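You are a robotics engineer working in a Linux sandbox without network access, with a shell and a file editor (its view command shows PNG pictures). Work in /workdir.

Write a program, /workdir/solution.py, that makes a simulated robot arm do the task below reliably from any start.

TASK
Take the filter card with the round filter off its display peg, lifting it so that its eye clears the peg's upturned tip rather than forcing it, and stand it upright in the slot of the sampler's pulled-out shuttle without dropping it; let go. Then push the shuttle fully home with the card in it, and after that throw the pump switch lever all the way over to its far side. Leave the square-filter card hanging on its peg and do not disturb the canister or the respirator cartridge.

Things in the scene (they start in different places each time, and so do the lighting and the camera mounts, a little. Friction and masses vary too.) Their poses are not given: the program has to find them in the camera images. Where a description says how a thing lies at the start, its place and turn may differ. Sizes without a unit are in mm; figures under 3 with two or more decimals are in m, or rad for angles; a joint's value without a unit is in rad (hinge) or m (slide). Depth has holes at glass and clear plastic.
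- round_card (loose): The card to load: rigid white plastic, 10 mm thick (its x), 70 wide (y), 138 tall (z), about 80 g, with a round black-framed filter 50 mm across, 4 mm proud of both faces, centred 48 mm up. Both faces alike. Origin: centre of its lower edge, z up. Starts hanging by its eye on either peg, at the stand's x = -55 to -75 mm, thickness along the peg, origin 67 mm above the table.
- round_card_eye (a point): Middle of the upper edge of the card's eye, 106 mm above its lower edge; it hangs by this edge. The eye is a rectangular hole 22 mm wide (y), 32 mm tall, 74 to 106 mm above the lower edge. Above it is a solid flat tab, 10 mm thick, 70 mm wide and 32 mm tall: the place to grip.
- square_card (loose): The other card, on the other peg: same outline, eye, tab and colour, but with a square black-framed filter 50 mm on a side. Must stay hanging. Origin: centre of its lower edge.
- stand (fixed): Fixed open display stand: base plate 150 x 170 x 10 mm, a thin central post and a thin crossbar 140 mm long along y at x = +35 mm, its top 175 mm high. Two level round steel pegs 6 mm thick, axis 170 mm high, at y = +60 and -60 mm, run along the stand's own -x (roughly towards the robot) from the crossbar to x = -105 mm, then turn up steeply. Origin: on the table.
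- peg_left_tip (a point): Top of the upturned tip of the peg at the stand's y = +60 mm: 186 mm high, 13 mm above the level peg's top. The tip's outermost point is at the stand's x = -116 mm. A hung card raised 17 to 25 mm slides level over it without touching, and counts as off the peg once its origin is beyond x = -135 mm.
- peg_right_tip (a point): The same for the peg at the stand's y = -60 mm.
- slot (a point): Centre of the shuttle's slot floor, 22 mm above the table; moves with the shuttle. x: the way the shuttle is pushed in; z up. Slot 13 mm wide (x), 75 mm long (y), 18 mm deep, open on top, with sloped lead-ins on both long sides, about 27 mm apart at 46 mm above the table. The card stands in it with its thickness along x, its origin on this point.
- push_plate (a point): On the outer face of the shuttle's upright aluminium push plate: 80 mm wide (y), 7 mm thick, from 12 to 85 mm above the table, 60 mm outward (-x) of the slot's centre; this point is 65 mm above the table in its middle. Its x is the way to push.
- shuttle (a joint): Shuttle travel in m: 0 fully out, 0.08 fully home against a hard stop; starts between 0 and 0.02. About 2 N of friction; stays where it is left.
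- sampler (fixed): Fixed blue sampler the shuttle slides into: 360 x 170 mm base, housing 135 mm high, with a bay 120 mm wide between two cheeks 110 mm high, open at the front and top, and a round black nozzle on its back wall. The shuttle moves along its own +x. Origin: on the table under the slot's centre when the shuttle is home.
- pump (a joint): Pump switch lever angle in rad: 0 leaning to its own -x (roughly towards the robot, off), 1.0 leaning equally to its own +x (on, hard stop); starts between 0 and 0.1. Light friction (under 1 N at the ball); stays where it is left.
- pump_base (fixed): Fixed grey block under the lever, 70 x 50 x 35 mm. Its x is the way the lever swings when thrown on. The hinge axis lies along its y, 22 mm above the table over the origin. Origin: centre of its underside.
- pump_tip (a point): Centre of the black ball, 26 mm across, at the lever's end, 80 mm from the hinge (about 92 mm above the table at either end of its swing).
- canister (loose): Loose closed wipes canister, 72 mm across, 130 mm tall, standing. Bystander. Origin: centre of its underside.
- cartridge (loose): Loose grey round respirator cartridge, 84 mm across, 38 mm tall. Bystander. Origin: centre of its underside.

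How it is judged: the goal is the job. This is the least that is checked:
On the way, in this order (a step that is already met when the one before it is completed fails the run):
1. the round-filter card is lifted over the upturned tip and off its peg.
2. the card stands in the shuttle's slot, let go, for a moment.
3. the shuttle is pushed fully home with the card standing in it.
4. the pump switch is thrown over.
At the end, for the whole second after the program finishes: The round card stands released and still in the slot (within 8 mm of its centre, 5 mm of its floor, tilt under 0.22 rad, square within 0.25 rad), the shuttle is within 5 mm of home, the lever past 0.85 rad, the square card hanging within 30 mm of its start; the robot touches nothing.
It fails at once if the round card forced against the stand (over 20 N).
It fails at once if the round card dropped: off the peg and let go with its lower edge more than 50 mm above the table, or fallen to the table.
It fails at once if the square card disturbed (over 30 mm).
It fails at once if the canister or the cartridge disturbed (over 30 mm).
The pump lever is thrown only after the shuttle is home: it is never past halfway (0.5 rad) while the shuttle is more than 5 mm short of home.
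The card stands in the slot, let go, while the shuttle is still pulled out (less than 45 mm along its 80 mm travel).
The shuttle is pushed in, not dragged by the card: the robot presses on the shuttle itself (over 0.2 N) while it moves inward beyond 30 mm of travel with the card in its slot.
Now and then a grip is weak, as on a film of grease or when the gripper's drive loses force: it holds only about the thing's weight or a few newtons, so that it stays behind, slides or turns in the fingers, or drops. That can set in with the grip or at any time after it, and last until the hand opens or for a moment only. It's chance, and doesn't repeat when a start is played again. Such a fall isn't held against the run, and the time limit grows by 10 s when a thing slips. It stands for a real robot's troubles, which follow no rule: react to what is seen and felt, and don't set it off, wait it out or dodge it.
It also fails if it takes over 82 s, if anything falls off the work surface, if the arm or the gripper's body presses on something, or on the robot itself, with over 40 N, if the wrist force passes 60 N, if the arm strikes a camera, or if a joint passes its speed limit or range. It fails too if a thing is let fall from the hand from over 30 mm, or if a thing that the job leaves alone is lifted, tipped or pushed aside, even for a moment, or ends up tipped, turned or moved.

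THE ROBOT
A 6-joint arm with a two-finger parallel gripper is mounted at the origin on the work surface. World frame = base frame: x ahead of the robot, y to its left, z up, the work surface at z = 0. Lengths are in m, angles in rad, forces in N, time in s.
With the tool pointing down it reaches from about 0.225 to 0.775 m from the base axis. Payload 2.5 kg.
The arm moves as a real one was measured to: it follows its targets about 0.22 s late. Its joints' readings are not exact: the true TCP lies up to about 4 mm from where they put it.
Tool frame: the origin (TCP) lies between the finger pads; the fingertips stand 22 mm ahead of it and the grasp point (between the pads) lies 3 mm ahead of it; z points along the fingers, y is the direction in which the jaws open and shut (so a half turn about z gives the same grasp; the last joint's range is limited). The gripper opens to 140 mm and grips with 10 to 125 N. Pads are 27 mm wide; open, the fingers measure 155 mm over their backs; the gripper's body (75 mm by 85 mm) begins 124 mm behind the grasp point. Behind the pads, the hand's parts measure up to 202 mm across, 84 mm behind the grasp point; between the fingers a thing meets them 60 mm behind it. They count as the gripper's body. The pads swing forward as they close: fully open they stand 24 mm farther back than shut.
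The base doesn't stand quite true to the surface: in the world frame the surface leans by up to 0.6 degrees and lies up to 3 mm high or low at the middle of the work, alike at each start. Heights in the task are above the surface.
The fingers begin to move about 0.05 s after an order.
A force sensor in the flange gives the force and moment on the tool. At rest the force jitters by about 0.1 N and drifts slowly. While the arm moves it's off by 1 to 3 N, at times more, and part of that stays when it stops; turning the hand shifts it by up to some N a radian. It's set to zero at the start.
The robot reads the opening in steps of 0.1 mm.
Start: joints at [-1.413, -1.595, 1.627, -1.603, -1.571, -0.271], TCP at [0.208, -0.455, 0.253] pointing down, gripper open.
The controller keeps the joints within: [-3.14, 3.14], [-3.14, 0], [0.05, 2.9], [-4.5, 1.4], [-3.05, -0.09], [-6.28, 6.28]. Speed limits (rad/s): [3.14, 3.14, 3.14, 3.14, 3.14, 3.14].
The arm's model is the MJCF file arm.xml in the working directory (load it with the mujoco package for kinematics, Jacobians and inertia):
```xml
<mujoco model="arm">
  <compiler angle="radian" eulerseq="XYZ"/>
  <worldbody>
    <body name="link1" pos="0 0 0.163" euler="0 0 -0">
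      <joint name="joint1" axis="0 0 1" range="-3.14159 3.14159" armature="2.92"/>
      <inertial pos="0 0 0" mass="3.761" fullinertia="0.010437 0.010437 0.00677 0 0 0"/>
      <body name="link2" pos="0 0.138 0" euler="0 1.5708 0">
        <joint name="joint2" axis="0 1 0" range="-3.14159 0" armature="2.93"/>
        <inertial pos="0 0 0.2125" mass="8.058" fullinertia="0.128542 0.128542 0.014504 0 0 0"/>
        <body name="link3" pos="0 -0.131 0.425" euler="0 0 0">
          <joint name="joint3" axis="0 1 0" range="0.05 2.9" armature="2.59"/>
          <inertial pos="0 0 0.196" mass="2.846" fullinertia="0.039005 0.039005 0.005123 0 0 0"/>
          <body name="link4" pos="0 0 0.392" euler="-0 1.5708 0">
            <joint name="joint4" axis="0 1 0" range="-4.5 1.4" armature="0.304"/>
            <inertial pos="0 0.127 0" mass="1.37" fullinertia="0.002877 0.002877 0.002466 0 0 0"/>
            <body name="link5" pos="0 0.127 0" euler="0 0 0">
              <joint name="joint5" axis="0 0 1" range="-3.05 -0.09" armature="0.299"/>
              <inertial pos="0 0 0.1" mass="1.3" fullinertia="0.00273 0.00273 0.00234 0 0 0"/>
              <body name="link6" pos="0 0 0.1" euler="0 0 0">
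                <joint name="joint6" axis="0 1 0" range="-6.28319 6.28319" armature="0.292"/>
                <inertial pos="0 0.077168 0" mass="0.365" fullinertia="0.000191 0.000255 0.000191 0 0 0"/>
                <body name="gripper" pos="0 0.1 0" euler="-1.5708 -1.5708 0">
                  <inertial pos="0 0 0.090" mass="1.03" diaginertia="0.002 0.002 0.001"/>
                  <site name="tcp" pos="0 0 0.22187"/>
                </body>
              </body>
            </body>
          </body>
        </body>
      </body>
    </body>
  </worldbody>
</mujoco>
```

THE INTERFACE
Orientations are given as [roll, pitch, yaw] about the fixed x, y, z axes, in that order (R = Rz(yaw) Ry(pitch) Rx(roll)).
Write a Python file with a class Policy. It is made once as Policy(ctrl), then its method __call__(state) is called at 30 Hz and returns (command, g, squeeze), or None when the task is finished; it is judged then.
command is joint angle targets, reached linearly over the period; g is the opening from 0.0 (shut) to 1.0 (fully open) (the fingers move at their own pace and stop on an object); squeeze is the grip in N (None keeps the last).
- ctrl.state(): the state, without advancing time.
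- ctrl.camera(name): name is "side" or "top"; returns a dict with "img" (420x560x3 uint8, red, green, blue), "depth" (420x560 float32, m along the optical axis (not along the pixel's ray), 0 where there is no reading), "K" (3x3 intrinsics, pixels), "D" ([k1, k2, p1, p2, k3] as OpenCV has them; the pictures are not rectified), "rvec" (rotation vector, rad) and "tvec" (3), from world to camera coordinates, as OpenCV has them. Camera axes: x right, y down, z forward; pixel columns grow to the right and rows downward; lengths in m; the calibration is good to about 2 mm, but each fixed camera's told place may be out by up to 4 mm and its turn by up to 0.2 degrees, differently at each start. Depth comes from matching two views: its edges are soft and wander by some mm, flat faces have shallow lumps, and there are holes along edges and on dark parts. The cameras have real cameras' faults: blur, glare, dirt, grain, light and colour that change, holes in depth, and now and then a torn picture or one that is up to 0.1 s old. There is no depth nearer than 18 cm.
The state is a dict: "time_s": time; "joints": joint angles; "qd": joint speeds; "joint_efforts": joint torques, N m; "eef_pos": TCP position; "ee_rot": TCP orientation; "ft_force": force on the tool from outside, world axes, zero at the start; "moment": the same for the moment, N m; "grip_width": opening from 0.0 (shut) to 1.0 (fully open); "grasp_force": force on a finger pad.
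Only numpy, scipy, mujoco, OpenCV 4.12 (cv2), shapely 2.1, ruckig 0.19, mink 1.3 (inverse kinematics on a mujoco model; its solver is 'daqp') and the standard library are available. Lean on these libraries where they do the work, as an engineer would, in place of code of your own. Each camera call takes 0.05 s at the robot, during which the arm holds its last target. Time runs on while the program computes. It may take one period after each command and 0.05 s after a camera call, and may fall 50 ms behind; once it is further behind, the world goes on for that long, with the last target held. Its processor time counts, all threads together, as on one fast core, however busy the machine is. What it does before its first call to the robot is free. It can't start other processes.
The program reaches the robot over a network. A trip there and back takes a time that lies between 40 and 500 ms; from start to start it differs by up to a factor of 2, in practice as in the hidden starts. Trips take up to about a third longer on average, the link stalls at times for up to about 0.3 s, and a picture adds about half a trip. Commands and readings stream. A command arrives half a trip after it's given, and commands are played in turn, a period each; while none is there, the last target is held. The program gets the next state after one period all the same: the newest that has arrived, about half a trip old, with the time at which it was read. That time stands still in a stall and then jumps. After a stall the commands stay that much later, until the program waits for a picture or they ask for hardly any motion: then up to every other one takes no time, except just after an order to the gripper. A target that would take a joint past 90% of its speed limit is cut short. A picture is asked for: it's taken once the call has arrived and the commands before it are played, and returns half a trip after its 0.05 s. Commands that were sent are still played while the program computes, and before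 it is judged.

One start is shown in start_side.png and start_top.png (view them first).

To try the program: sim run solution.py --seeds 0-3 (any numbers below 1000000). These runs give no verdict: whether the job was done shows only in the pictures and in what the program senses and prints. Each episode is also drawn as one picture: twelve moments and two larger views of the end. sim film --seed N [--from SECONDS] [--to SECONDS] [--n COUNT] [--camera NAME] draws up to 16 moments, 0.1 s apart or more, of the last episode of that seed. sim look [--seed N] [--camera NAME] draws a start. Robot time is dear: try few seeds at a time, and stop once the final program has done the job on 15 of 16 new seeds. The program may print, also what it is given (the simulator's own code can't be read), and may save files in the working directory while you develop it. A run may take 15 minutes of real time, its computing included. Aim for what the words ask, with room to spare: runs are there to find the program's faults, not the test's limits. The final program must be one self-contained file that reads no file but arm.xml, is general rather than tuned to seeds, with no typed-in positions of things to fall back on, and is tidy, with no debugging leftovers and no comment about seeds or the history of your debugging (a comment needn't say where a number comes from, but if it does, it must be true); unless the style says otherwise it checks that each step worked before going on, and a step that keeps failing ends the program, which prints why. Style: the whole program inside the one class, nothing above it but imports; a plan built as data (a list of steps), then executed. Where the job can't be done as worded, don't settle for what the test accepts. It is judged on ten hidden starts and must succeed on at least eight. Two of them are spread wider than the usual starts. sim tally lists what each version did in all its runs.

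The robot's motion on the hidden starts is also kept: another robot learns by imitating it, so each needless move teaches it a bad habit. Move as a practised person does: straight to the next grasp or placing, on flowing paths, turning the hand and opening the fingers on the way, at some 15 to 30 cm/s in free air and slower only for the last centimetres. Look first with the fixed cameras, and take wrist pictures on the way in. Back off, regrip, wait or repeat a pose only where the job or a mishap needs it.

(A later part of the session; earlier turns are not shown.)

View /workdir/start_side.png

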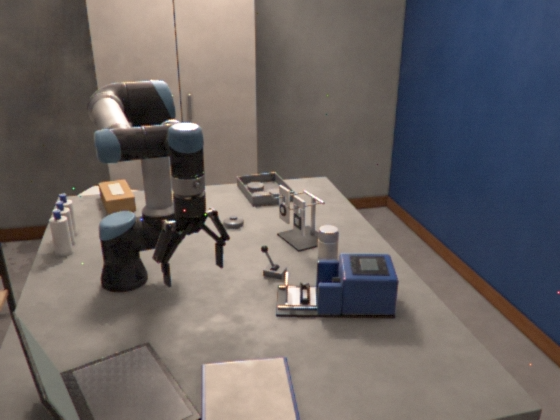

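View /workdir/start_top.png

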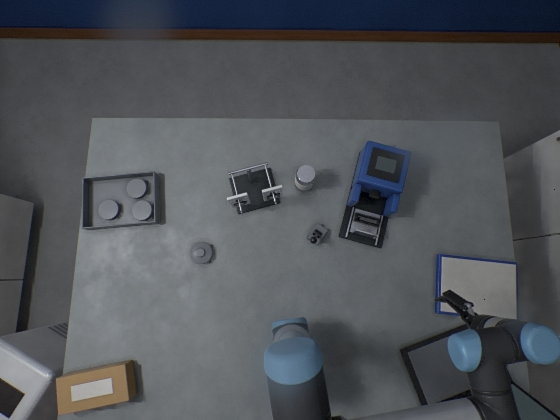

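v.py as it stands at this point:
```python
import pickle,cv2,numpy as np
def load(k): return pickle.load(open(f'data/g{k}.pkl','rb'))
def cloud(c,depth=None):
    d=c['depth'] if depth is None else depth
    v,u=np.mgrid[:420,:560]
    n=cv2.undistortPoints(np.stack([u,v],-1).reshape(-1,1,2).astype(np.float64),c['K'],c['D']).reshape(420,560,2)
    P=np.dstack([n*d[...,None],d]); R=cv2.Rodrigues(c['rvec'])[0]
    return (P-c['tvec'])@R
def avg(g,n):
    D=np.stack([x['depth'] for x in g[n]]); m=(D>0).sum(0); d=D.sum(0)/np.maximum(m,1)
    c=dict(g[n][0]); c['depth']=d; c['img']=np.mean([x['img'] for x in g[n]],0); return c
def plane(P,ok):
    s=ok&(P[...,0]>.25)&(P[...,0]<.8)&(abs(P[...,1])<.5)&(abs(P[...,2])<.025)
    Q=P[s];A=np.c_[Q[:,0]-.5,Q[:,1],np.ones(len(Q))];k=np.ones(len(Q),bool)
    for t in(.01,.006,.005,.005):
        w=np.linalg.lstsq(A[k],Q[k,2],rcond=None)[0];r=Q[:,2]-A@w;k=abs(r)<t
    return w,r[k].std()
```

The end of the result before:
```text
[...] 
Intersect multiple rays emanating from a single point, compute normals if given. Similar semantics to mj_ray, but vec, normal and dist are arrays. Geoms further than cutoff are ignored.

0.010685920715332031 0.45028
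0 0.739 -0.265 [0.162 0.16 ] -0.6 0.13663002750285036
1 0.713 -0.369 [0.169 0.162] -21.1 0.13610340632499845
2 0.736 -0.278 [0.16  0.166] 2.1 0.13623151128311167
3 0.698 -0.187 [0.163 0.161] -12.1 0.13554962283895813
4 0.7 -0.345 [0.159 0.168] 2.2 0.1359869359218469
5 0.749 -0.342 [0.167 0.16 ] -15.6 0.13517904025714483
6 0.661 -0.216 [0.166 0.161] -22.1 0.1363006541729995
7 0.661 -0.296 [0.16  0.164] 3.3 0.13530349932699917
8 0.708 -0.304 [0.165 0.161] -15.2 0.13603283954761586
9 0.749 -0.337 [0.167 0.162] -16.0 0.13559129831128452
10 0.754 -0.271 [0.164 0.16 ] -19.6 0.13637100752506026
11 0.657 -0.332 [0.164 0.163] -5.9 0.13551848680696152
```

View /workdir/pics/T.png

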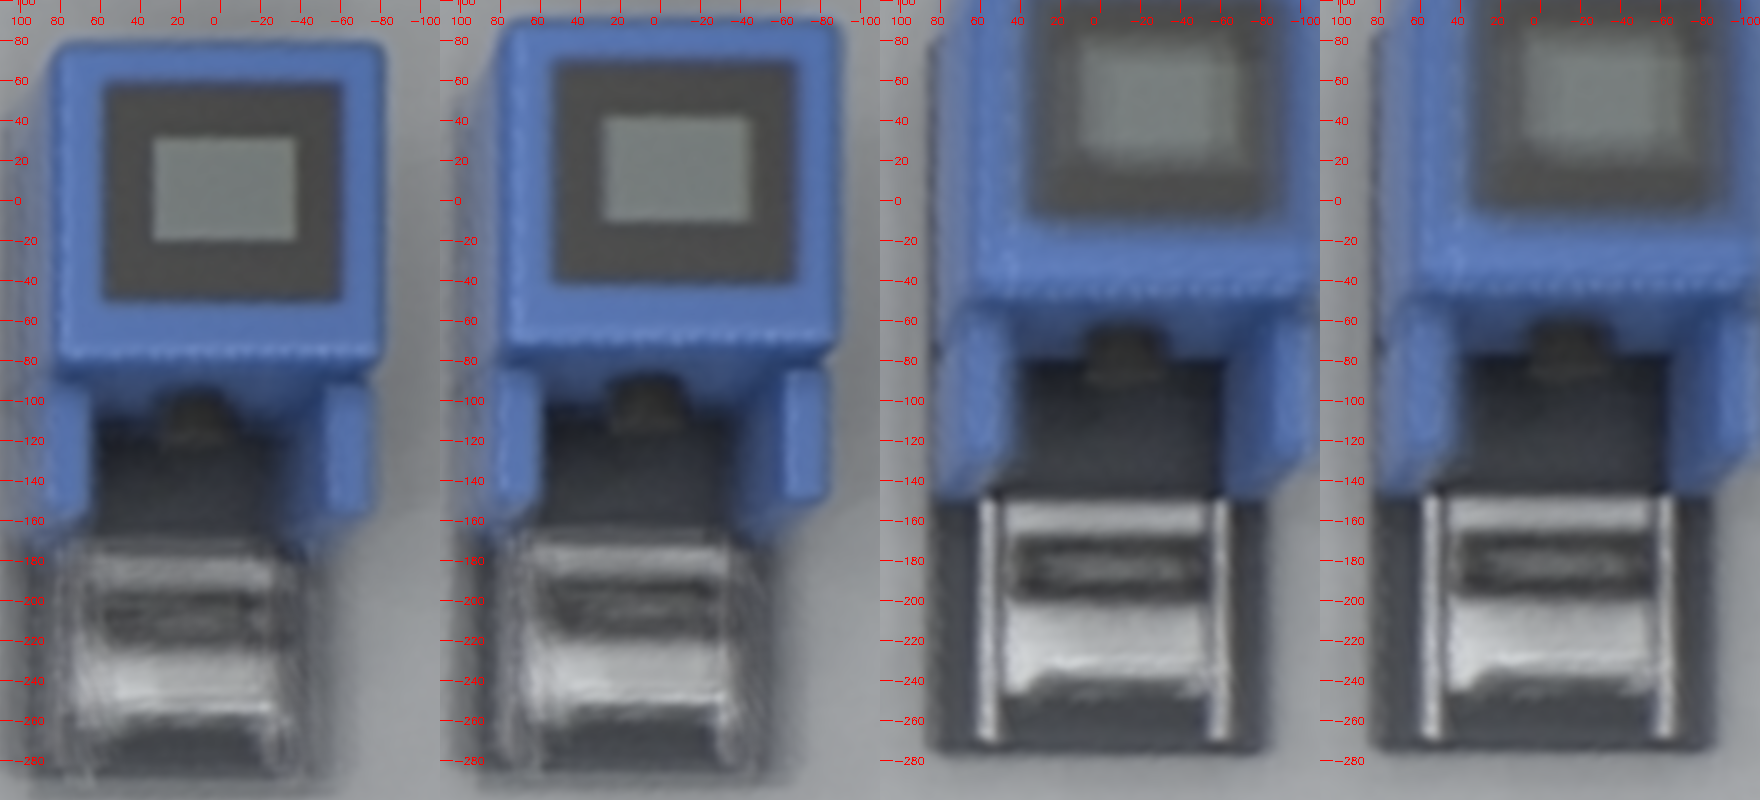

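```bash
cd /workdir; cat > per.py <<'E'
from types import SimpleNamespace

import cv2
import mujoco
import numpy as np
from scipy.spatial.transform import Rotation


class Policy:
    PLANAR = """
      <joint name="{0}_x" type="slide" axis="1 0 0"/><joint name="{0}_y" type="slide" axis="0 1 0"/>
      <joint name="{0}_z" type="slide" axis="0 0 1"/><joint name="{0}_yaw" axis="0 0 1"/>"""
    CARD = """
      <joint name="{0}_pitch" axis="0 1 0"/><joint name="{0}_roll" axis="1 0 0"/>
      <geom material="card" pos="0 0 .037" size=".005 .035 .037"/>
      <geom material="card" pos="0 .023 .09" size=".005 .012 .016"/>
      <geom material="card" pos="0 -.023 .09" size=".005 .012 .016"/>
      <geom material="card" pos="0 0 .122" size=".005 .035 .016"/>"""
    MATERIALS = ("card", "frame", "membrane", "plate", "steel", "post", "blue", "panel", "display",
                 "aluminium", "black", "grey")
    SCENE = f"""
    <mujoco><compiler angle="radian"/><default><geom type="box"/></default>
    <asset>{"".join(f'<material name="{name}"/>' for name in MATERIALS)}</asset>
    <worldbody><body name="table">{PLANAR.format("table")}
      <geom pos="0 0 -.5" size="2 2 .5"/>
      <body name="round">{PLANAR.format("round")}{CARD.format("round")}
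        <geom material="frame" type="cylinder" fromto="-.009 0 .048 .009 0 .048" size=".025"/>
        <geom material="membrane" type="cylinder" fromto="-.0092 0 .048 .0092 0 .048" size=".016"/>
      </body>
      <body name="square">{PLANAR.format("square")}{CARD.format("square")}
        <geom material="frame" pos="0 0 .048" size=".009 .025 .025"/>
        <geom material="membrane" pos="0 0 .048" size=".0092 .016 .016"/>
      </body>
      <body name="stand">{PLANAR.format("stand")}
        <geom material="plate" pos="0 0 .005" size=".075 .085 .005"/>
        <geom material="post" pos=".035 0 .09" size=".006 .006 .08"/>
        <geom material="steel" type="cylinder" fromto=".035 -.07 .17 .035 .07 .17" size=".005"/>
        <geom material="steel" type="capsule" fromto=".035 .06 .17 -.105 .06 .17" size=".003"/>
        <geom material="steel" type="capsule" fromto=".035 -.06 .17 -.105 -.06 .17" size=".003"/>
        <geom material="steel" type="capsule" fromto="-.105 .06 .17 -.113 .06 .183" size=".003"/>
        <geom material="steel" type="capsule" fromto="-.105 -.06 .17 -.113 -.06 .183" size=".003"/>
      </body>
      <body name="sampler">{PLANAR.format("sampler")}
        <geom material="plate" pos=".02 0 .005" size=".18 .085 .005"/>
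        <geom material="blue" pos=".115 0 .0725" size=".08 .08 .0625"/>
        <geom material="blue" pos="0 .07 .06" size=".035 .01 .05"/>
        <geom material="blue" pos="0 -.07 .06" size=".035 .01 .05"/>
        <geom material="panel" pos=".12 0 .136" size=".055 .06 .001"/>
        <geom material="display" pos=".12 0 .1375" size=".025 .035 .0005"/>
        <geom material="black" type="cylinder" fromto=".012 0 .07 .035 0 .07" size=".018"/>
        <geom material="steel" type="cylinder" fromto="-.155 .057 .016 -.035 .057 .016" size=".004"/>
        <geom material="steel" type="cylinder" fromto="-.155 -.057 .016 -.035 -.057 .016" size=".004"/>
        <body name="shuttle" pos="-.08 0 0"><joint name="shuttle" type="slide" axis="1 0 0"/>
          <geom material="aluminium" pos="-.0125 0 .017" size=".0475 .048 .005"/>
          <geom material="aluminium" pos="-.0565 0 .0485" size=".0035 .04 .0365"/>
          <geom material="black" pos=".0105 0 .031" size=".004 .0435 .009"/>
          <geom material="black" pos="-.0105 0 .031" size=".004 .0435 .009"/>
          <geom material="black" pos=".0125 0 .042" size=".002 .0435 .004"/>
          <geom material="black" pos="-.0125 0 .042" size=".002 .0435 .004"/>
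          <geom material="black" pos="0 .0405 .031" size=".0065 .003 .009"/>
          <geom material="black" pos="0 -.0405 .031" size=".0065 .003 .009"/>
        </body>
      </body>
      <body name="pump">{PLANAR.format("pump")}
        <geom material="grey" pos="0 0 .0175" size=".035 .025 .0175"/>
        <geom material="black" type="cylinder" fromto="0 -.012 .026 0 .012 .026" size=".016"/>
        <body name="lever" pos="0 0 .022" euler="0 -.5 0"><joint name="lever" axis="0 1 0"/>
          <geom material="post" type="cylinder" fromto="0 0 0 0 0 .08" size=".004"/>
          <geom material="frame" type="sphere" pos="0 0 .08" size=".013"/>
        </body>
      </body>
    </body></worldbody></mujoco>"""
    SUBPIXELS = (np.arange(8)[:, None] * [1, 3] % 8 + 0.5) / 8 - 0.5
    BLUR = {"top": 0.75, "side": 1.0}
    DEPTH_BLUR = 1.0
    PRE = 0.6

    def __init__(self, ctrl):
        cv2.setNumThreads(1)
        self.ctrl = ctrl
        self.model = mujoco.MjModel.from_xml_string(self.SCENE)
        self.data = mujoco.MjData(self.model)
        self.cameras = {}

    def _get(self, *joints):
        return np.array([self.data.joint(name).qpos[0] for name in joints])

    def _set(self, **joints):
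        for name, value in joints.items():
            self.data.joint(name).qpos[0] = value
        mujoco.mj_kinematics(self.model, self.data)

    def _put(self, body, point, yaw):
        self._set(**{f"{body}_{axis}": v for axis, v in zip(("x", "y", "z", "yaw"), (*point, yaw))})

    def _at(self, body, *point):
        b = self.data.body(body)
        return b.xpos + b.xmat.reshape(3, 3) @ point

    def _local(self, body, points):
        b = self.data.body(body)
        return (points - b.xpos) @ b.xmat.reshape(3, 3)

    def _look(self, name, count=1):
        shots = [self.ctrl.camera(name) for _ in range(count)]
        depths = np.array([shot["depth"] for shot in shots])
        depth = depths.sum(0) / np.maximum((depths > 0).sum(0), 1)
        images = np.array([shot["img"] for shot in shots], np.float32)
        image = cv2.GaussianBlur(images.mean(0), (0, 0), self.PRE)
        if name not in self.cameras:
            self.cameras[name] = self._level_camera(shots[0], depth)
        camera = self.cameras[name]
        return SimpleNamespace(name=name, camera=camera, image=image, depth=depth)

    def _level_camera(self, shot, depth):
        pixels = np.indices(depth.shape, np.float32)[::-1].reshape(2, -1).T
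        rays = cv2.undistortPoints(pixels[:, None], shot["K"], shot["D"]).reshape(*depth.shape, 2)
        rays = np.dstack([rays, np.ones(depth.shape)])
        turn = cv2.Rodrigues(shot["rvec"])[0].T
        place = -turn @ shot["tvec"]
        points = ((rays * depth[..., None])[::2, ::2] @ turn.T + place).reshape(-1, 3)
        points = points[(abs(points - [0.55, 0, 0]) < [0.3, 0.5, 0.025]).all(1)]
        basis = np.c_[points[:, :2], np.ones(len(points))]
        flat = np.ones(len(points), bool)
        for band in (0.01, 0.006, 0.005, 0.005):
            plane = np.linalg.lstsq(basis[flat], points[flat, 2], rcond=None)[0]
            flat = abs(points[:, 2] - basis @ plane) < band
        lean = Rotation.from_rotvec([plane[1], -plane[0], 0]).as_matrix()
        return SimpleNamespace(K=shot["K"], D=shot["D"], rays=rays, plane=plane,
                               turn=lean.T @ turn, place=lean.T @ (place - [0, 0, plane[2]]))

    def _cloud(self, view):
        camera = view.camera
        points = (camera.rays * view.depth[..., None]) @ camera.turn.T + camera.place
        points[view.depth == 0] = np.nan
        return points

    def _window(self, view, bodies, margin=5):
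        corners = []
        for geom in np.flatnonzero(np.isin(self.model.geom_bodyid, [self.model.body(b).id for b in bodies])):
            box = (np.indices((2, 2, 2)).reshape(3, -1).T * 2 - 1) * self.model.geom_aabb[geom, 3:]
            corners.append(box @ self.data.geom_xmat[geom].reshape(3, 3).T + self.data.geom_xpos[geom])
        camera = view.camera
        local = (np.vstack(corners) - camera.place) @ camera.turn
        pixels = cv2.projectPoints(local, np.zeros(3), np.zeros(3), camera.K, camera.D)[0][:, 0, ::-1]
        low = np.maximum(pixels.min(0) - margin, 0).astype(int)
        high = (pixels.max(0) + margin + 1).astype(int)
        return np.s_[low[0]:high[0], low[1]:high[1]]

    def _render(self, view, window):
        camera = view.camera
        centres = camera.rays[window]
        shape = centres.shape[:2]
        rays = (centres[:, :, None] + np.c_[self.SUBPIXELS / camera.K[0, 0], np.zeros(8)]).reshape(-1, 3) @ camera.turn.T
        count = len(rays)
        geoms, depth, normals = np.empty(count, np.int32), np.empty(count), np.empty(3 * count)
        mujoco.mj_multiRay(self.model, self.data, camera.place, rays.ravel(), None, True, -1,
                           geoms, depth, normals, count, 10.0)
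        material = self.model.geom_matid[geoms]
        hit = np.flatnonzero(material >= 0)
        seen, column = np.unique(material[hit], return_inverse=True)
        cell = hit // 8 * len(seen) + column
        terms = [np.bincount(cell, weight, count // 8 * len(seen)).reshape(*shape, -1)
                 for weight in (None, *normals.reshape(-1, 3)[hit].T)]
        terms = cv2.GaussianBlur(np.dstack(terms).astype(np.float32) / 8, (0, 0), self.BLUR[view.name])
        depth = depth.reshape(*shape, 8)
        nearest = depth.argmin(2).ravel() + np.arange(0, count, 8)
        # An edge moves with the nearer of the two surfaces that meet at it.
        index = np.pad(nearest.reshape(shape), 1, "edge")
        around = np.lib.stride_tricks.sliding_window_view(index, (3, 3)).reshape(-1, 9)
        nearest = around[np.arange(len(around)), depth.ravel()[around].argmin(1)]
        return SimpleNamespace(
            terms=terms, cover=terms[..., :len(seen)].sum(2), materials=seen,
            depth=cv2.GaussianBlur(depth.mean(2), (0, 0), self.DEPTH_BLUR),
            body=self.model.geom_bodyid[geoms[nearest]],
            point=camera.place + rays[nearest] * depth.ravel()[nearest, None])

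    def _shade(self, view, window, render):
        image = view.image[window]
        bare = (render.cover < 0.02).astype(np.float32)[..., None]
        known = np.dstack([image * bare, bare])
        spread = cv2.GaussianBlur(known, (0, 0), 1.5) + 1e-3 * cv2.GaussianBlur(known, (0, 0), 5)
        background = spread[..., :3] / (spread[..., 3:] + 1e-12) * (1 - render.cover[..., None])
        terms = render.terms.reshape(-1, render.terms.shape[2])
        target = (image - background).reshape(-1, 3)
        ridge = np.diag(np.repeat([1e-3, 0.1, 0.1, 0.1], len(render.materials)))
        colours = np.linalg.solve(terms.T @ terms + ridge, terms.T @ target)
        return background + (terms @ colours).reshape(image.shape)

    def _flow(self, view, render, joint):
        camera = view.camera
        j = self.model.joint(joint)
        axis = self.data.xaxis[j.id]
        moved = np.zeros(self.model.nbody, bool)
        for body in range(1, self.model.nbody):
            moved[body] = body == j.bodyid[0] or moved[self.model.body_parentid[body]]
        hinge = j.type[0] == mujoco.mjtJoint.mjJNT_HINGE
        speed = np.cross(axis, render.point - self.data.xanchor[j.id]) if hinge else axis
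        speed = (speed * moved[render.body, None]) @ camera.turn
        local = (render.point - camera.place) @ camera.turn
        flow = camera.K[0, 0] * (speed[:, :2] - local[:, :2] / local[:, 2:] * speed[:, 2:]) / local[:, 2:]
        return np.c_[flow, speed[:, 2]]

    def _fit(self, views, bodies, spreads, rounds=6, rough=2):
        joints, spread = list(spreads), np.array(list(spreads.values()))
        start = self._get(*joints)
        windows = [self._window(view, bodies) for view in views]
        for turn in range(rough + rounds):
            hessian = np.diag(spread ** -2.0)
            gradient = (start - self._get(*joints)) / spread ** 2
            for view, window in zip(views, windows):
                render = self._render(view, window)
                flows = np.array([self._flow(view, render, joint) for joint in joints])
                near = (render.cover > 0.03).ravel()
                depth = view.depth[window]
                channels = [(render.depth, depth, 0.012, 1.0, near & (depth > 0).ravel())]
                if turn >= rough:
                    shaded, image = self._shade(view, window, render), view.image[window]
                    noise = 2 + 2 * np.median(abs(shaded - image).reshape(-1, 3)[near])
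                    channels += [(shaded[..., c], image[..., c], 2 * noise, 0.0, near) for c in range(3)]
                for model, seen, noise, is_depth, use in channels:
                    down, right = np.gradient(model)
                    jacobian = (is_depth * flows[..., 2] - flows[..., 0] * right.ravel() - flows[..., 1] * down.ravel())[:, use] / noise
                    error = (seen - model).ravel()[use] / noise
                    weighted = jacobian / (1 + error ** 2 / 2)
                    hessian += weighted @ jacobian.T
                    gradient += weighted @ error
            step = np.linalg.solve(hessian, gradient)
            self._set(**dict(zip(joints, self._get(*joints) + step)))
            if turn >= rough and (abs(step) < 0.02 * spread).all():
                break

    @staticmethod
    def _blobs(points, mask):
        count, labels, stats, _ = cv2.connectedComponentsWithStats(mask.astype(np.uint8))
        return [points[labels == 1 + i] for i in np.argsort(-stats[1:, 4])[:6] if stats[1 + i, 4] >= 8]

    def _coarse(self, top, hand):
        points = self._cloud(top)
        x, y, z = points.transpose(2, 0, 1)
        work = (x > 0.25) & (x < 1.0) & (abs(y) < 0.65) & (np.hypot(x - hand[0], y - hand[1]) > 0.14)
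        housing = self._blobs(points, work & (abs(z - 0.137) < 0.012))[0]
        centre, _, angle = cv2.minAreaRect(housing[:, :2].astype(np.float32))
        cheeks = points[work & (abs(z - 0.105) < 0.01)]
        def put(yaw):
            self._put("sampler", (centre[0] - 0.115 * np.cos(yaw), centre[1] - 0.115 * np.sin(yaw), 0), yaw)
            return (abs(abs(self._local("sampler", cheeks)[:, :2]) - [0, 0.07]) < [0.03, 0.012]).all(1).sum()
        put(max(np.radians((angle + 45) % 90 - 45 + np.array([0, 90, -90, 180])), key=put))
        local = self._local("sampler", points)
        plate = (abs(local - [-0.12, 0, 0.075]) < [0.04, 0.035, 0.02]).all(2)
        self._set(shuttle=np.median(local[plate][:, 0]) + 0.1365)
        work &= ~(abs(local[..., :2] - [0.02, 0]) < [0.185, 0.09]).all(2)

        tabs = self._blobs(points, work & (abs(z - 0.203) < 0.012))[:2]
        middles = np.array([tab.mean(0) for tab in tabs])
        along = np.linalg.svd(np.vstack([tab - tab.mean(0) for tab in tabs])[:, :2], full_matrices=False)[2][1]
        middle = middles.mean(0)[:2]
        bars = points[work & (abs(z - 0.16) < 0.02) & (np.hypot(x - middle[0], y - middle[1]) < 0.15)][:, :2]
        ahead = (bars - middle) @ along
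        if (ahead > 0.07).sum() < (ahead < -0.07).sum():
            along, ahead = -along, -ahead
        yaw = np.arctan2(along[1], along[0])
        self._put("stand", (*(middle + along * (np.median(ahead[ahead > 0.07]) - 0.035)), 0), yaw)
        for card, tab in zip(("round", "square"), middles):
            self._put(card, (*tab[:2], 0.067), yaw)
        work &= ~(abs(self._local("stand", points)[..., :2] - [-0.02, 0]) < [0.105, 0.1]).all(2)

        tall = cv2.dilate((z > 0.118).astype(np.uint8), np.ones((5, 5), np.uint8)) > 0
        def base_of(ball):
            return points[work & (abs(z - 0.035) < 0.007) & (np.hypot(x - ball[0], y - ball[1]) < 0.085)]
        balls = [blob.mean(0) for blob in self._blobs(points, work & ~tall & (z > 0.08))]
        ball = max(balls, key=lambda ball: len(base_of(ball)))
        base = np.median(base_of(ball), axis=0)
        yaw = np.arctan2(*(base - ball)[1::-1])
        self._put("pump", (ball[0] + 0.036 * np.cos(yaw), ball[1] + 0.036 * np.sin(yaw), 0), yaw)
        self._set(lever=0.05)

    @staticmethod
    def _free(body, shift=0.01, yaw=0.1):
        return {f"{body}_x": shift, f"{body}_y": shift, f"{body}_yaw": yaw}
E
cat > t1.py <<'E'
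from v import *; from per import Policy; import time,sys
np.set_printoptions(precision=2,suppress=True,linewidth=200)
class Fake:
    def __init__(s,g): s.g=g; s.i={'top':0,'side':0}
    def camera(s,n): s.i[n]+=1; return s.g[n][(s.i[n]-1)%len(s.g[n])]
    def state(s): return s.g['st']
def show(p,view,bodies,sz=(100,125)):
    w=p._window(view,bodies);r=p._render(view,w);m=p._shade(view,w,r);im=view.image[w]
    lo,hi=im.min(),im.max();o=[]
    for a in((im-lo)/(hi-lo),(m-lo)/(hi-lo),(im-m)/(hi-lo)+.5):
        c=np.zeros((*sz,3),np.uint8);a=np.clip(a*255,0,255)[:sz[0],:sz[1]];c[:a.shape[0],:a.shape[1]]=a[...,::-1];o.append(c)
    return np.hstack(o)
if __name__=='__main__':
  rows=[]
  for k in range(12):
    p=Policy(Fake(load(k)));t=time.process_time()
    top,side=p._look('top',3),p._look('side',3);t1=time.process_time()
    p._coarse(top,[.208,-.455]);t2=time.process_time();q0=p.data.qpos.copy()
    p._fit([top],['sampler'],{**p._free('sampler'),'shuttle':.01})
    p._fit([top],['stand','round','square'],{**p._free('stand'),**p._free('round'),**p._free('square')})
    p._fit([top],['pump','lever'],{**p._free('pump',yaw=.3),'lever':.1});t3=time.process_time()
    print(k,'t',np.array([t1-t,t2-t1,t3-t2]),'cards',p._local('stand',p._at('round',0,0,0))[:2]*1e3,p._local('stand',p._at('square',0,0,0))[:2]*1e3,np.degrees(p._get('round_yaw','square_yaw')-p._get('stand_yaw')),'sh',p._get('shuttle')*1e3,'lever',p._get('lever'),'yaws',np.degrees(p._get('stand_yaw','sampler_yaw','pump_yaw')))
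    rows.append(np.hstack([show(p,top,['sampler'],(125,85)),show(p,top,['stand','round','square'],(125,80)),show(p,top,['pump','lever'],(125,36))]))
  cv2.imwrite('pics/T.png',cv2.resize(np.vstack(rows[:4]),None,fx=3.2,fy=3.2,interpolation=cv2.INTER_CUBIC))
E
OPENBLAS_NUM_THREADS=1 python t1.py
```

View /workdir/pics/T.png

```text
0 t [0.07 0.05 0.18] cards [-65.3  -61.83] [-60.18  59.56] [1.19 0.06] sh [5.16] lever [0.1] yaws [ -5.69  -0.75 -21.6 ]
1 t [0.08 0.05 0.21] cards [-69.36  60.87] [-63.52 -59.91] [-0.57  1.95] sh [2.08] lever [0.09] yaws [ 23.79 -19.2  -11.37]
2 t [0.06 0.05 0.18] cards [-58.87 -58.95] [-64.5   60.37] [-0.47 -0.81] sh [12.34] lever [0.11] yaws [-3.35  1.68  4.84]
3 t [0.06 0.05 0.2 ] cards [-73.9   60.07] [-73.78 -59.5 ] [0.79 0.5 ] sh [5.17] lever [0.14] yaws [  3.22 -12.77  -4.1 ]
4 t [0.05 0.05 0.16] cards [-68.76 -59.89] [-62.74  60.04] [0.42 0.02] sh [8.45] lever [0.16] yaws [-2.9   2.36 18.69]
5 t [0.06 0.05 0.21] cards [-61.02 -60.3 ] [-73.66  61.66] [-1.05 -2.23] sh [7.61] lever [0.08] yaws [ 12.46 -15.41  24.41]
6 t [0.06 0.06 0.21] cards [-55.33  60.52] [-62.53 -59.46] [-0.74 -0.77] sh [-1.93] lever [0.08] yaws [  6.4  -21.74 -24.13]
7 t [0.07 0.05 0.21] cards [-58.76 -59.53] [-68.79  57.83] [0.17 0.88] sh [10.38] lever [0.1] yaws [  1.25   3.2  -17.92]
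8 t [0.06 0.05 0.23] cards [-71.19 -60.95] [-56.56  59.14] [1.05 1.09] sh [7.2] lever [0.09] yaws [ 18.75 -16.23 -23.79]
9 t [0.06 0.05 0.22] cards [-74.27 -57.96] [-59.1   62.14] [-2.37  2.47] sh [8.29] lever [0.14] yaws [ 18.97 -14.81 -21.94]
10 t [0.06 0.05 0.24] cards [-67.58 -58.61] [-66.09  59.58] [-0.07 -1.14] sh [9.46] lever [0.08] yaws [ -1.46 -19.23  -9.41]
11 t [0.06 0.05 0.21] cards [-72.78  59.23] [-54.56 -60.18] [1.5  0.42] sh [4.72] lever [0.09] yaws [ -5.58  -5.33 -37.38]
```

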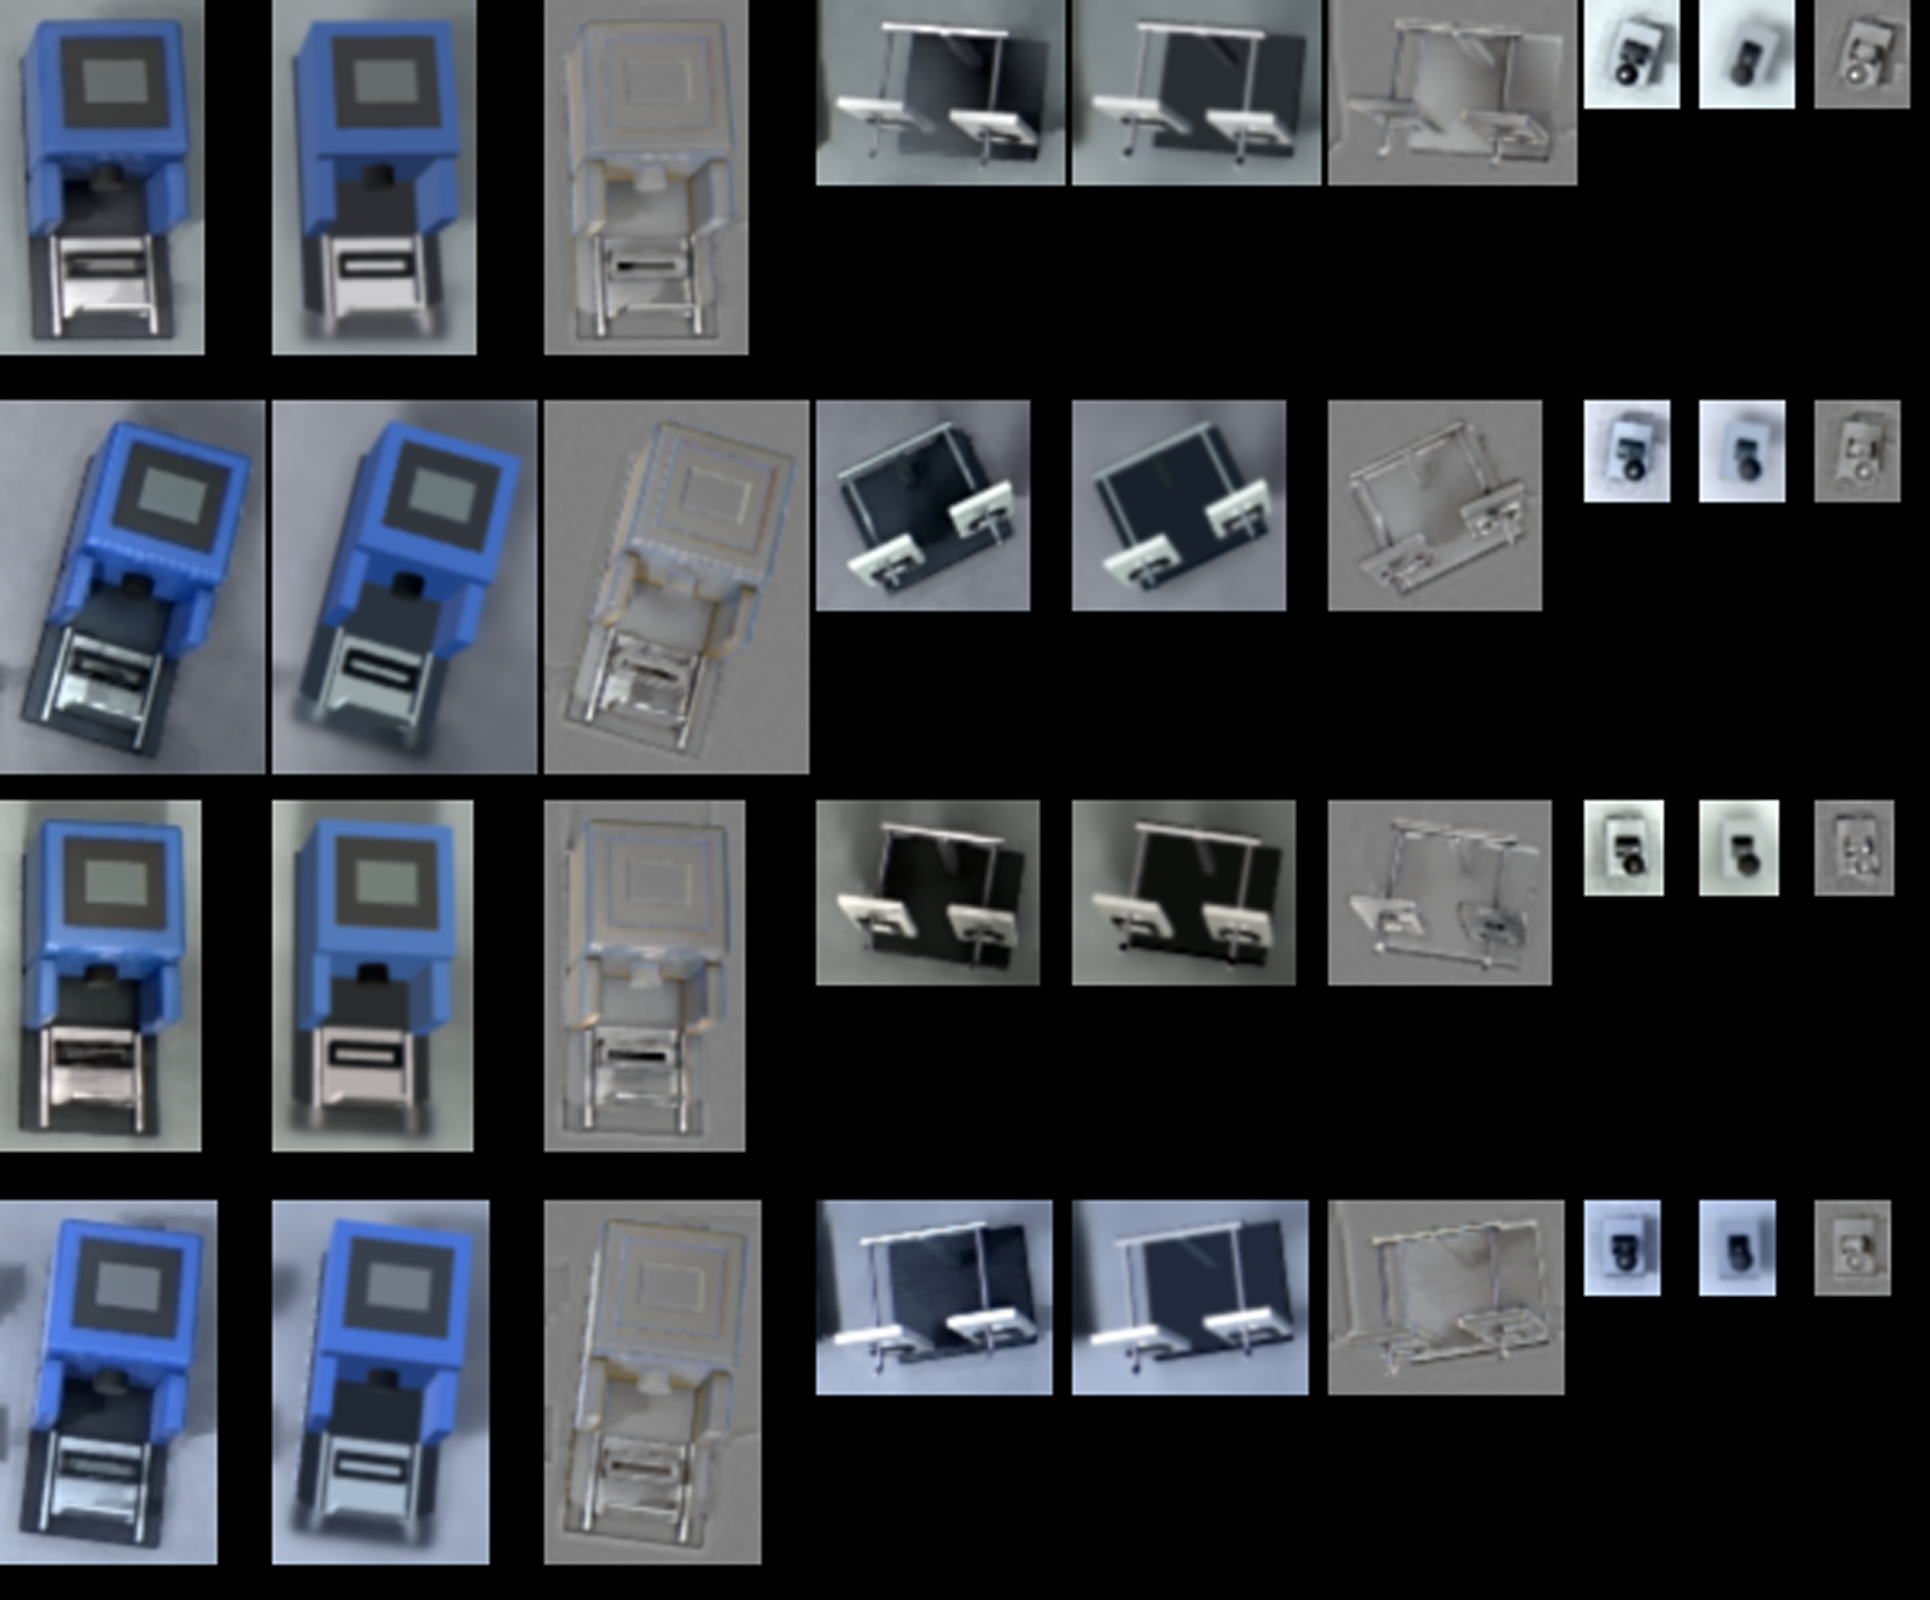

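```bash
cd /workdir; python - <<'E'
s=open('per.py').read()
s=s.replace('''        self.cameras = {}
''','''        self.cameras = {}
        self.extents = self.model.geom_aabb[:, 3:].copy()
        self.model.geom_aabb[:, 3:] = 10
''').replace("self.model.geom_aabb[geom, 3:]","self.extents[geom]")
s=s.replace('''"aluminium", "black", "grey")''','''"aluminium", "push", "floor", "black", "grey")''')
s=s.replace('''<geom material="aluminium" pos="-.0565''','''<geom material="floor" pos="0 0 .022" size=".0065 .0375 .0002"/>
          <geom material="push" pos="-.0565''')
open('per.py','w').write(s)
E
cat > t2.py <<'E'
from t1 import *
from multiprocessing import Pool
import re
# parameters: (name, old text, template, initial)
base=Policy.SCENE
subs=[('pos=".02 0 .005" size=".18 .085 .005"','pos="{bx} 0 {bh/2}" size=".18 .085 {bh/2}"'),
('pos=".115 0 .0725" size=".08 .08 .0625"','pos="{(h0+h1)/2} 0 .0725" size="{(h1-h0)/2} {hw} .0625"'),
('pos="0 .07 .06" size=".035 .01 .05"','pos="{(c0+.04)/2} {(.06+cw)/2} .06" size="{(.04-c0)/2} {(cw-.06)/2} .05"'),
('pos="0 -.07 .06" size=".035 .01 .05"','pos="{(c0+.04)/2} {-(.06+cw)/2} .06" size="{(.04-c0)/2} {(cw-.06)/2} .05"'),
('pos=".12 0 .136" size=".055 .06 .001"','pos=".12 0 {pz-.002}" size="{pl} {pw} .002"'),
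('pos=".12 0 .1375" size=".025 .035 .0005"','pos="{dx} 0 {pz}" size="{dl} {dw} .0005"'),
('fromto=".012 0 .07 .035 0 .07" size=".018"','fromto="{n0} 0 {nz} .04 0 {nz}" size="{nr}"'),
('fromto="-.155 .057 .016 -.035 .057 .016" size=".004"','fromto="{r0} {ry} {rz} {r1} {ry} {rz}" size="{rr}"'),
('fromto="-.155 -.057 .016 -.035 -.057 .016" size=".004"','fromto="{r0} {-ry} {rz} {r1} {-ry} {rz}" size="{rr}"'),
('pos="-.0125 0 .017" size=".0475 .048 .005"','pos="{(s1-.06)/2} 0 .017" size="{(s1+.06)/2} {sw} .005"'),
('pos=".0105 0 .031" size=".004 .0435 .009"','pos="{(.0065+kx)/2} 0 .031" size="{(kx-.0065)/2} {ky} .009"'),
('pos="-.0105 0 .031" size=".004 .0435 .009"','pos="{-(.0065+kx)/2} 0 .031" size="{(kx-.0065)/2} {ky} .009"'),
('pos=".0125 0 .042" size=".002 .0435 .004"','pos="{lx} 0 .042" size=".003 {ly} .004"'),
('pos="-.0125 0 .042" size=".002 .0435 .004"','pos="{-lx} 0 .042" size=".003 {ly} .004"'),
('pos="0 .0405 .031" size=".0065 .003 .009"','pos="0 {(.0375+ey)/2} {(.022+ez)/2}" size=".0065 {(ey-.0375)/2} {(ez-.022)/2}"'),
('pos="0 -.0405 .031" size=".0065 .003 .009"','pos="0 {-(.0375+ey)/2} {(.022+ez)/2}" size=".0065 {(ey-.0375)/2} {(ez-.022)/2}"'),
('.0092 0 .048" size=".016"','.0092 0 .048" size="{mr}"'),('size=".0092 .016 .016"','size=".0092 {ms} {ms}"'),
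('pos="0 0 .005" size=".075 .085 .005"','pos="{tx} 0 .005" size=".075 .085 .005"'),
('size=".006 .006 .08"','size="{po} {po} .08"'),('.035 .07 .17" size=".005"','.035 .07 .17" size="{cb}"'),
('fromto="0 -.012 .026 0 .012 .026" size=".016"','fromto="0 {-uy} {uz} 0 {uy} {uz}" size="{ur}"'),('0 0 .08" size=".004"','0 0 .08" size="{lr}"')]
P=dict(bx=.02,bh=.01,h0=.035,h1=.195,hw=.08,c0=-.035,cw=.08,pz=.137,pl=.055,pw=.06,dx=.12,dl=.025,dw=.035,n0=.012,nz=.07,nr=.018,r0=-.155,r1=-.035,ry=.057,rz=.016,rr=.004,s1=.035,sw=.048,kx=.0145,ky=.0435,lx=.0125,ly=.0435,ey=.0435,ez=.04,mr=.016,ms=.016,tx=0,po=.006,cb=.005,uy=.012,uz=.026,ur=.016,lr=.004,Bt=.75,Bs=1.0)
def xml(P):
    s=base
    for a,b in subs:
        assert a in s,a
        s=s.replace(a,eval('f"""'+b+' """',{},P))
    return s
import mujoco
ROUND_LEFT=[0,0,0,1,None,0,1,0,1,1,None,None]
G={}
def setup(k):
    if k not in G:
        p=Policy(Fake(load(k)));G[k]=(p,p._look('top',5),p._look('side',5));p._coarse(G[k][1],[.208,-.455])
    return G[k]
def use(p,P,q):
    p.model=mujoco.MjModel.from_xml_string(xml(P));p.model.geom_aabb[:,3:]=10;p.data=mujoco.MjData(p.model);p.BLUR={'top':P['Bt'],'side':P['Bs']}
    p.data.qpos[:]=q;p._set()
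OB=[['sampler'],['stand','round','square'],['pump','lever']]
def fit(a):
    k,P,q=a;p,top,side=setup(k);first=q is None;use(p,P,p.data.qpos.copy() if first else q[0][0])
    if first and ROUND_LEFT[k] is not None and (p._local('stand',p._at('round',0,0,0))[1]>0)!=ROUND_LEFT[k]:
        r,s=p._at('round',0,0,0),p._at('square',0,0,0);y=p._get('stand_yaw')[0];p._put('round',s,y);p._put('square',r,y)
    p._fit([top],OB[0],{**p._free('sampler'),'shuttle':.01})
    p._fit([top],OB[1],{**p._free('stand'),**p._free('round'),**p._free('square')})
    p._fit([top],OB[2],{**p._free('pump',yaw=.3),'lever':.1})
    qt=p.data.qpos.copy();out=[]
    for o in OB:
        p.data.qpos[:]=qt;p._set();wt=p._window(top,o)
        p._fit([side],o,dict(table_x=.005,table_y=.005,table_z=.003));out.append((qt,p.data.qpos.copy(),wt,p._window(side,o)))
    return out
def cost(a):
    k,P,q,obs=a;p,top,side=setup(k);use(p,P,q[0][0]);c=0
    for o in obs:
        for v,qq,w in((top,q[o][0],q[o][2]),(side,q[o][1],q[o][3])):
            p.data.qpos[:]=qq;p._set();im=v.image[w];e=(p._shade(v,w,p._render(v,w))-im)/(im.std()*.25)
            c+=np.log1p(e**2).sum()
    return c
if __name__=='__main__':
  with Pool(4) as pool:
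    Q=[None]*12
    for sweep in range(4):
        Q=pool.map(fit,[(k,P,Q[k]) for k in range(12)])
        for n in P:
            obs=[1] if n in('mr','ms','tx','po','cb','Bt','Bs') else [2] if n in('uy','uz','ur','lr') else [0]
            h=.1 if n[0]=='B' else .001
            f=[sum(pool.map(cost,[(k,{**P,n:P[n]+d*h},Q[k],obs) for k in range(12)])) for d in(-1,0,1)]
            cur=f[0]+f[2]-2*f[1];d=(f[0]-f[2])/2/cur if cur>0 else 2*np.sign(f[0]-f[2])
            P[n]+=h*np.clip(d,-2,2)
        print(sweep,{n:round(float(v)*(1 if n[0]=='B' else 1e3),2) for n,v in P.items()},flush=True)
    Q=pool.map(fit,[(k,P,Q[k]) for k in range(12)])
  rows=[]
  for k in range(12):
    p,top,side=setup(k);use(p,P,Q[k][0][0])
    print(k,'cards',p._local('stand',p._at('round',0,0,0))[:2]*1e3,p._local('stand',p._at('square',0,0,0))[:2]*1e3,np.degrees(p._get('round_yaw','square_yaw')-p._get('stand_yaw')),'sh',p._get('shuttle')*1e3,'lever',p._get('lever'),[Q[k][o][1][:3]*1e3 for o in range(3)])
E
time OPENBLAS_NUM_THREADS=1 python t2.py
```

```text
0 {'bx': 18.69, 'bh': 12.0, 'h0': 34.92, 'h1': 195.0, 'hw': 82.0, 'c0': -34.23, 'cw': 82.0, 'pz': 138.96, 'pl': 54.22, 'pw': 59.84, 'dx': 119.07, 'dl': 25.64, 'dw': 35.74, 'n0': 11.44, 'nz': 70.77, 'nr': 20.0, 'r0': -153.0, 'r1': -37.0, 'ry': 58.09, 'rz': 18.0, 'rr': 4.54, 's1': 34.81, 'sw': 50.0, 'kx': 15.37, 'ky': 45.5, 'lx': 12.58, 'ly': 45.5, 'ey': 45.5, 'ez': 40.32, 'mr': 14.0, 'ms': 14.34, 'tx': -2.0, 'po': 5.61, 'cb': 3.0, 'uy': 14.0, 'uz': 25.49, 'ur': 16.0, 'lr': 4.42, 'Bt': 0.72, 'Bs': 0.94}
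1 {'bx': 17.94, 'bh': 11.71, 'h0': 34.87, 'h1': 194.86, 'hw': 82.16, 'c0': -33.97, 'cw': 82.04, 'pz': 139.37, 'pl': 54.2, 'pw': 59.63, 'dx': 118.96, 'dl': 25.61, 'dw': 35.68, 'n0': 11.24, 'nz': 68.77, 'nr': 21.51, 'r0': -151.0, 'r1': -38.0, 'ry': 58.01, 'rz': 18.75, 'rr': 4.4, 's1': 34.34, 'sw': 50.57, 'kx': 15.31, 'ky': 47.15, 'lx': 12.47, 'ly': 43.5, 'ey': 44.42, 'ez': 40.71, 'mr': 12.86, 'ms': 13.68, 'tx': -4.0, 'po': 5.91, 'cb': 2.94, 'uy': 16.0, 'uz': 25.16, 'ur': 16.19, 'lr': 4.64, 'Bt': 0.7, 'Bs': 0.89}
2 {'bx': 18.52, 'bh': 11.7, 'h0': 34.87, 'h1': 194.79, 'hw': 82.22, 'c0': -33.98, 'cw': 82.14, 'pz': 139.47, 'pl': 54.15, 'pw': 59.58, 'dx': 118.88, 'dl': 25.59, 'dw': 35.67, 'n0': 11.29, 'nz': 68.47, 'nr': 21.39, 'r0': -149.0, 'r1': -38.1, 'ry': 58.11, 'rz': 19.5, 'rr': 6.4, 's1': 34.64, 'sw': 49.79, 'kx': 15.32, 'ky': 47.04, 'lx': 12.35, 'ly': 43.9, 'ey': 44.79, 'ez': 40.64, 'mr': 12.47, 'ms': 13.45, 'tx': -5.36, 'po': 5.79, 'cb': 2.98, 'uy': 16.31, 'uz': 24.92, 'ur': 16.37, 'lr': 4.84, 'Bt': 0.7, 'Bs': 0.86}
3 {'bx': 18.5, 'bh': 12.05, 'h0': 34.88, 'h1': 194.79, 'hw': 82.31, 'c0': -33.94, 'cw': 82.07, 'pz': 139.52, 'pl': 54.1, 'pw': 59.57, 'dx': 118.83, 'dl': 25.59, 'dw': 35.68, 'n0': 11.41, 'nz': 67.89, 'nr': 22.37, 'r0': -147.0, 'r1': -38.56, 'ry': 57.92, 'rz': 21.5, 'rr': 5.4, 's1': 34.65, 'sw': 50.8, 'kx': 15.28, 'ky': 47.27, 'lx': 12.33, 'ly': 43.94, 'ey': 44.97, 'ez': 40.74, 'mr': 12.21, 'ms': 13.17, 'tx': -5.84, 'po': 5.72, 'cb': 3.03, 'uy': 16.4, 'uz': 24.59, 'ur': 16.6, 'lr': 4.8, 'Bt': 0.7, 'Bs': 0.89}
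0 cards [-65.28 -60.97] [-58.96  60.07] [ 0.41 -0.71] sh [5.01] lever [0.09] [array([-4.83, -2.94, -0.73]), array([-5.32, -3.36, -0.21]), array([-1.6 , -1.71, -4.96])]
1 cards [-64.57 -60.01] [-70.52  60.56] [ 1.87 -0.69] sh [1.93] lever [0.09] [array([  0.07, -17.55,  -3.61]), array([  2.03, -16.36,  -1.35]), array([  1.64, -16.43,  -3.27])]
2 cards [-59.97 -59.15] [-65.34  60.25] [-0.83 -0.57] sh [12.07] lever [0.1] [array([-0.32,  2.14, -2.2 ]), array([-1.84,  3.97, -1.49]), array([-0.73,  1.49, -1.69])]
3 cards [-74.11  61.89] [-75.01 -58.16] [ 0.18 -0.13] sh [5.06] lever [0.14] [array([ 1.44,  1.58, -1.08]), array([-0.92,  1.96,  1.06]), array([ 1.16,  4.32, -2.71])]
4 cards [-69.13 -58.97] [-63.71  60.71] [0.17 0.07] sh [7.84] lever [0.16] [array([-1.94,  4.27, -1.59]), array([-2.97,  4.45,  0.21]), array([-1.52,  7.96, -5.32])]
5 cards [-61.96 -59.67] [-73.38  62.19] [-0.92 -1.4 ] sh [7.48] lever [0.07] [array([-0.14, -2.  , -1.85]), array([ 0.7 ,  1.62, -1.46]), array([ 0.06, -2.85, -3.76])]
6 cards [-56.03  60.18] [-63.54 -59.99] [-0.69 -0.69] sh [-2.45] lever [0.08] [array([ 2.41,  2.32, -0.76]), array([ 4.33,  1.04, -0.19]), array([ 2.78,  3.8 , -2.49])]
7 cards [-57.12 -59.65] [-67.98  57.26] [0.19 2.32] sh [10.53] lever [0.1] [array([-3.8 ,  0.09, -1.66]), array([-4.11, -0.66,  0.06]), array([-4.11,  0.33, -1.77])]
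8 cards [-56.76  59.95] [-73.07 -59.83] [0.38 0.19] sh [6.62] lever [0.09] [array([-0.08, -4.88, -1.13]), array([ 0.34, -2.35, -0.19]), array([ 0.82, -3.26, -0.46])]
9 cards [-60.18  61.48] [-74.1 -58.4] [ 3.19 -2.12] sh [8.06] lever [0.14] [array([-9.25,  4.4 , -1.4 ]), array([-8.34,  3.62,  0.41]), array([-7.57,  3.17, -5.33])]
10 cards [-68.8  -58.72] [-67.04  60.18] [-0.11 -1.29] sh [8.95] lever [0.07] [array([ 0.02,  5.94, -2.28]), array([-0.97,  9.44, -0.73]), array([ 0.08,  6.88, -1.94])]
11 cards [-74.18  59.99] [-56.7  -59.39] [ 1.04 -0.85] sh [4.09] lever [0.08] [array([ 4.03, -0.91, -1.98]), array([2.99, 0.42, 0.45]), array([ 6.66,  3.38, -3.3 ])]

real	1m34.282s
user	5m45.076s
sys	0m3.951s
```

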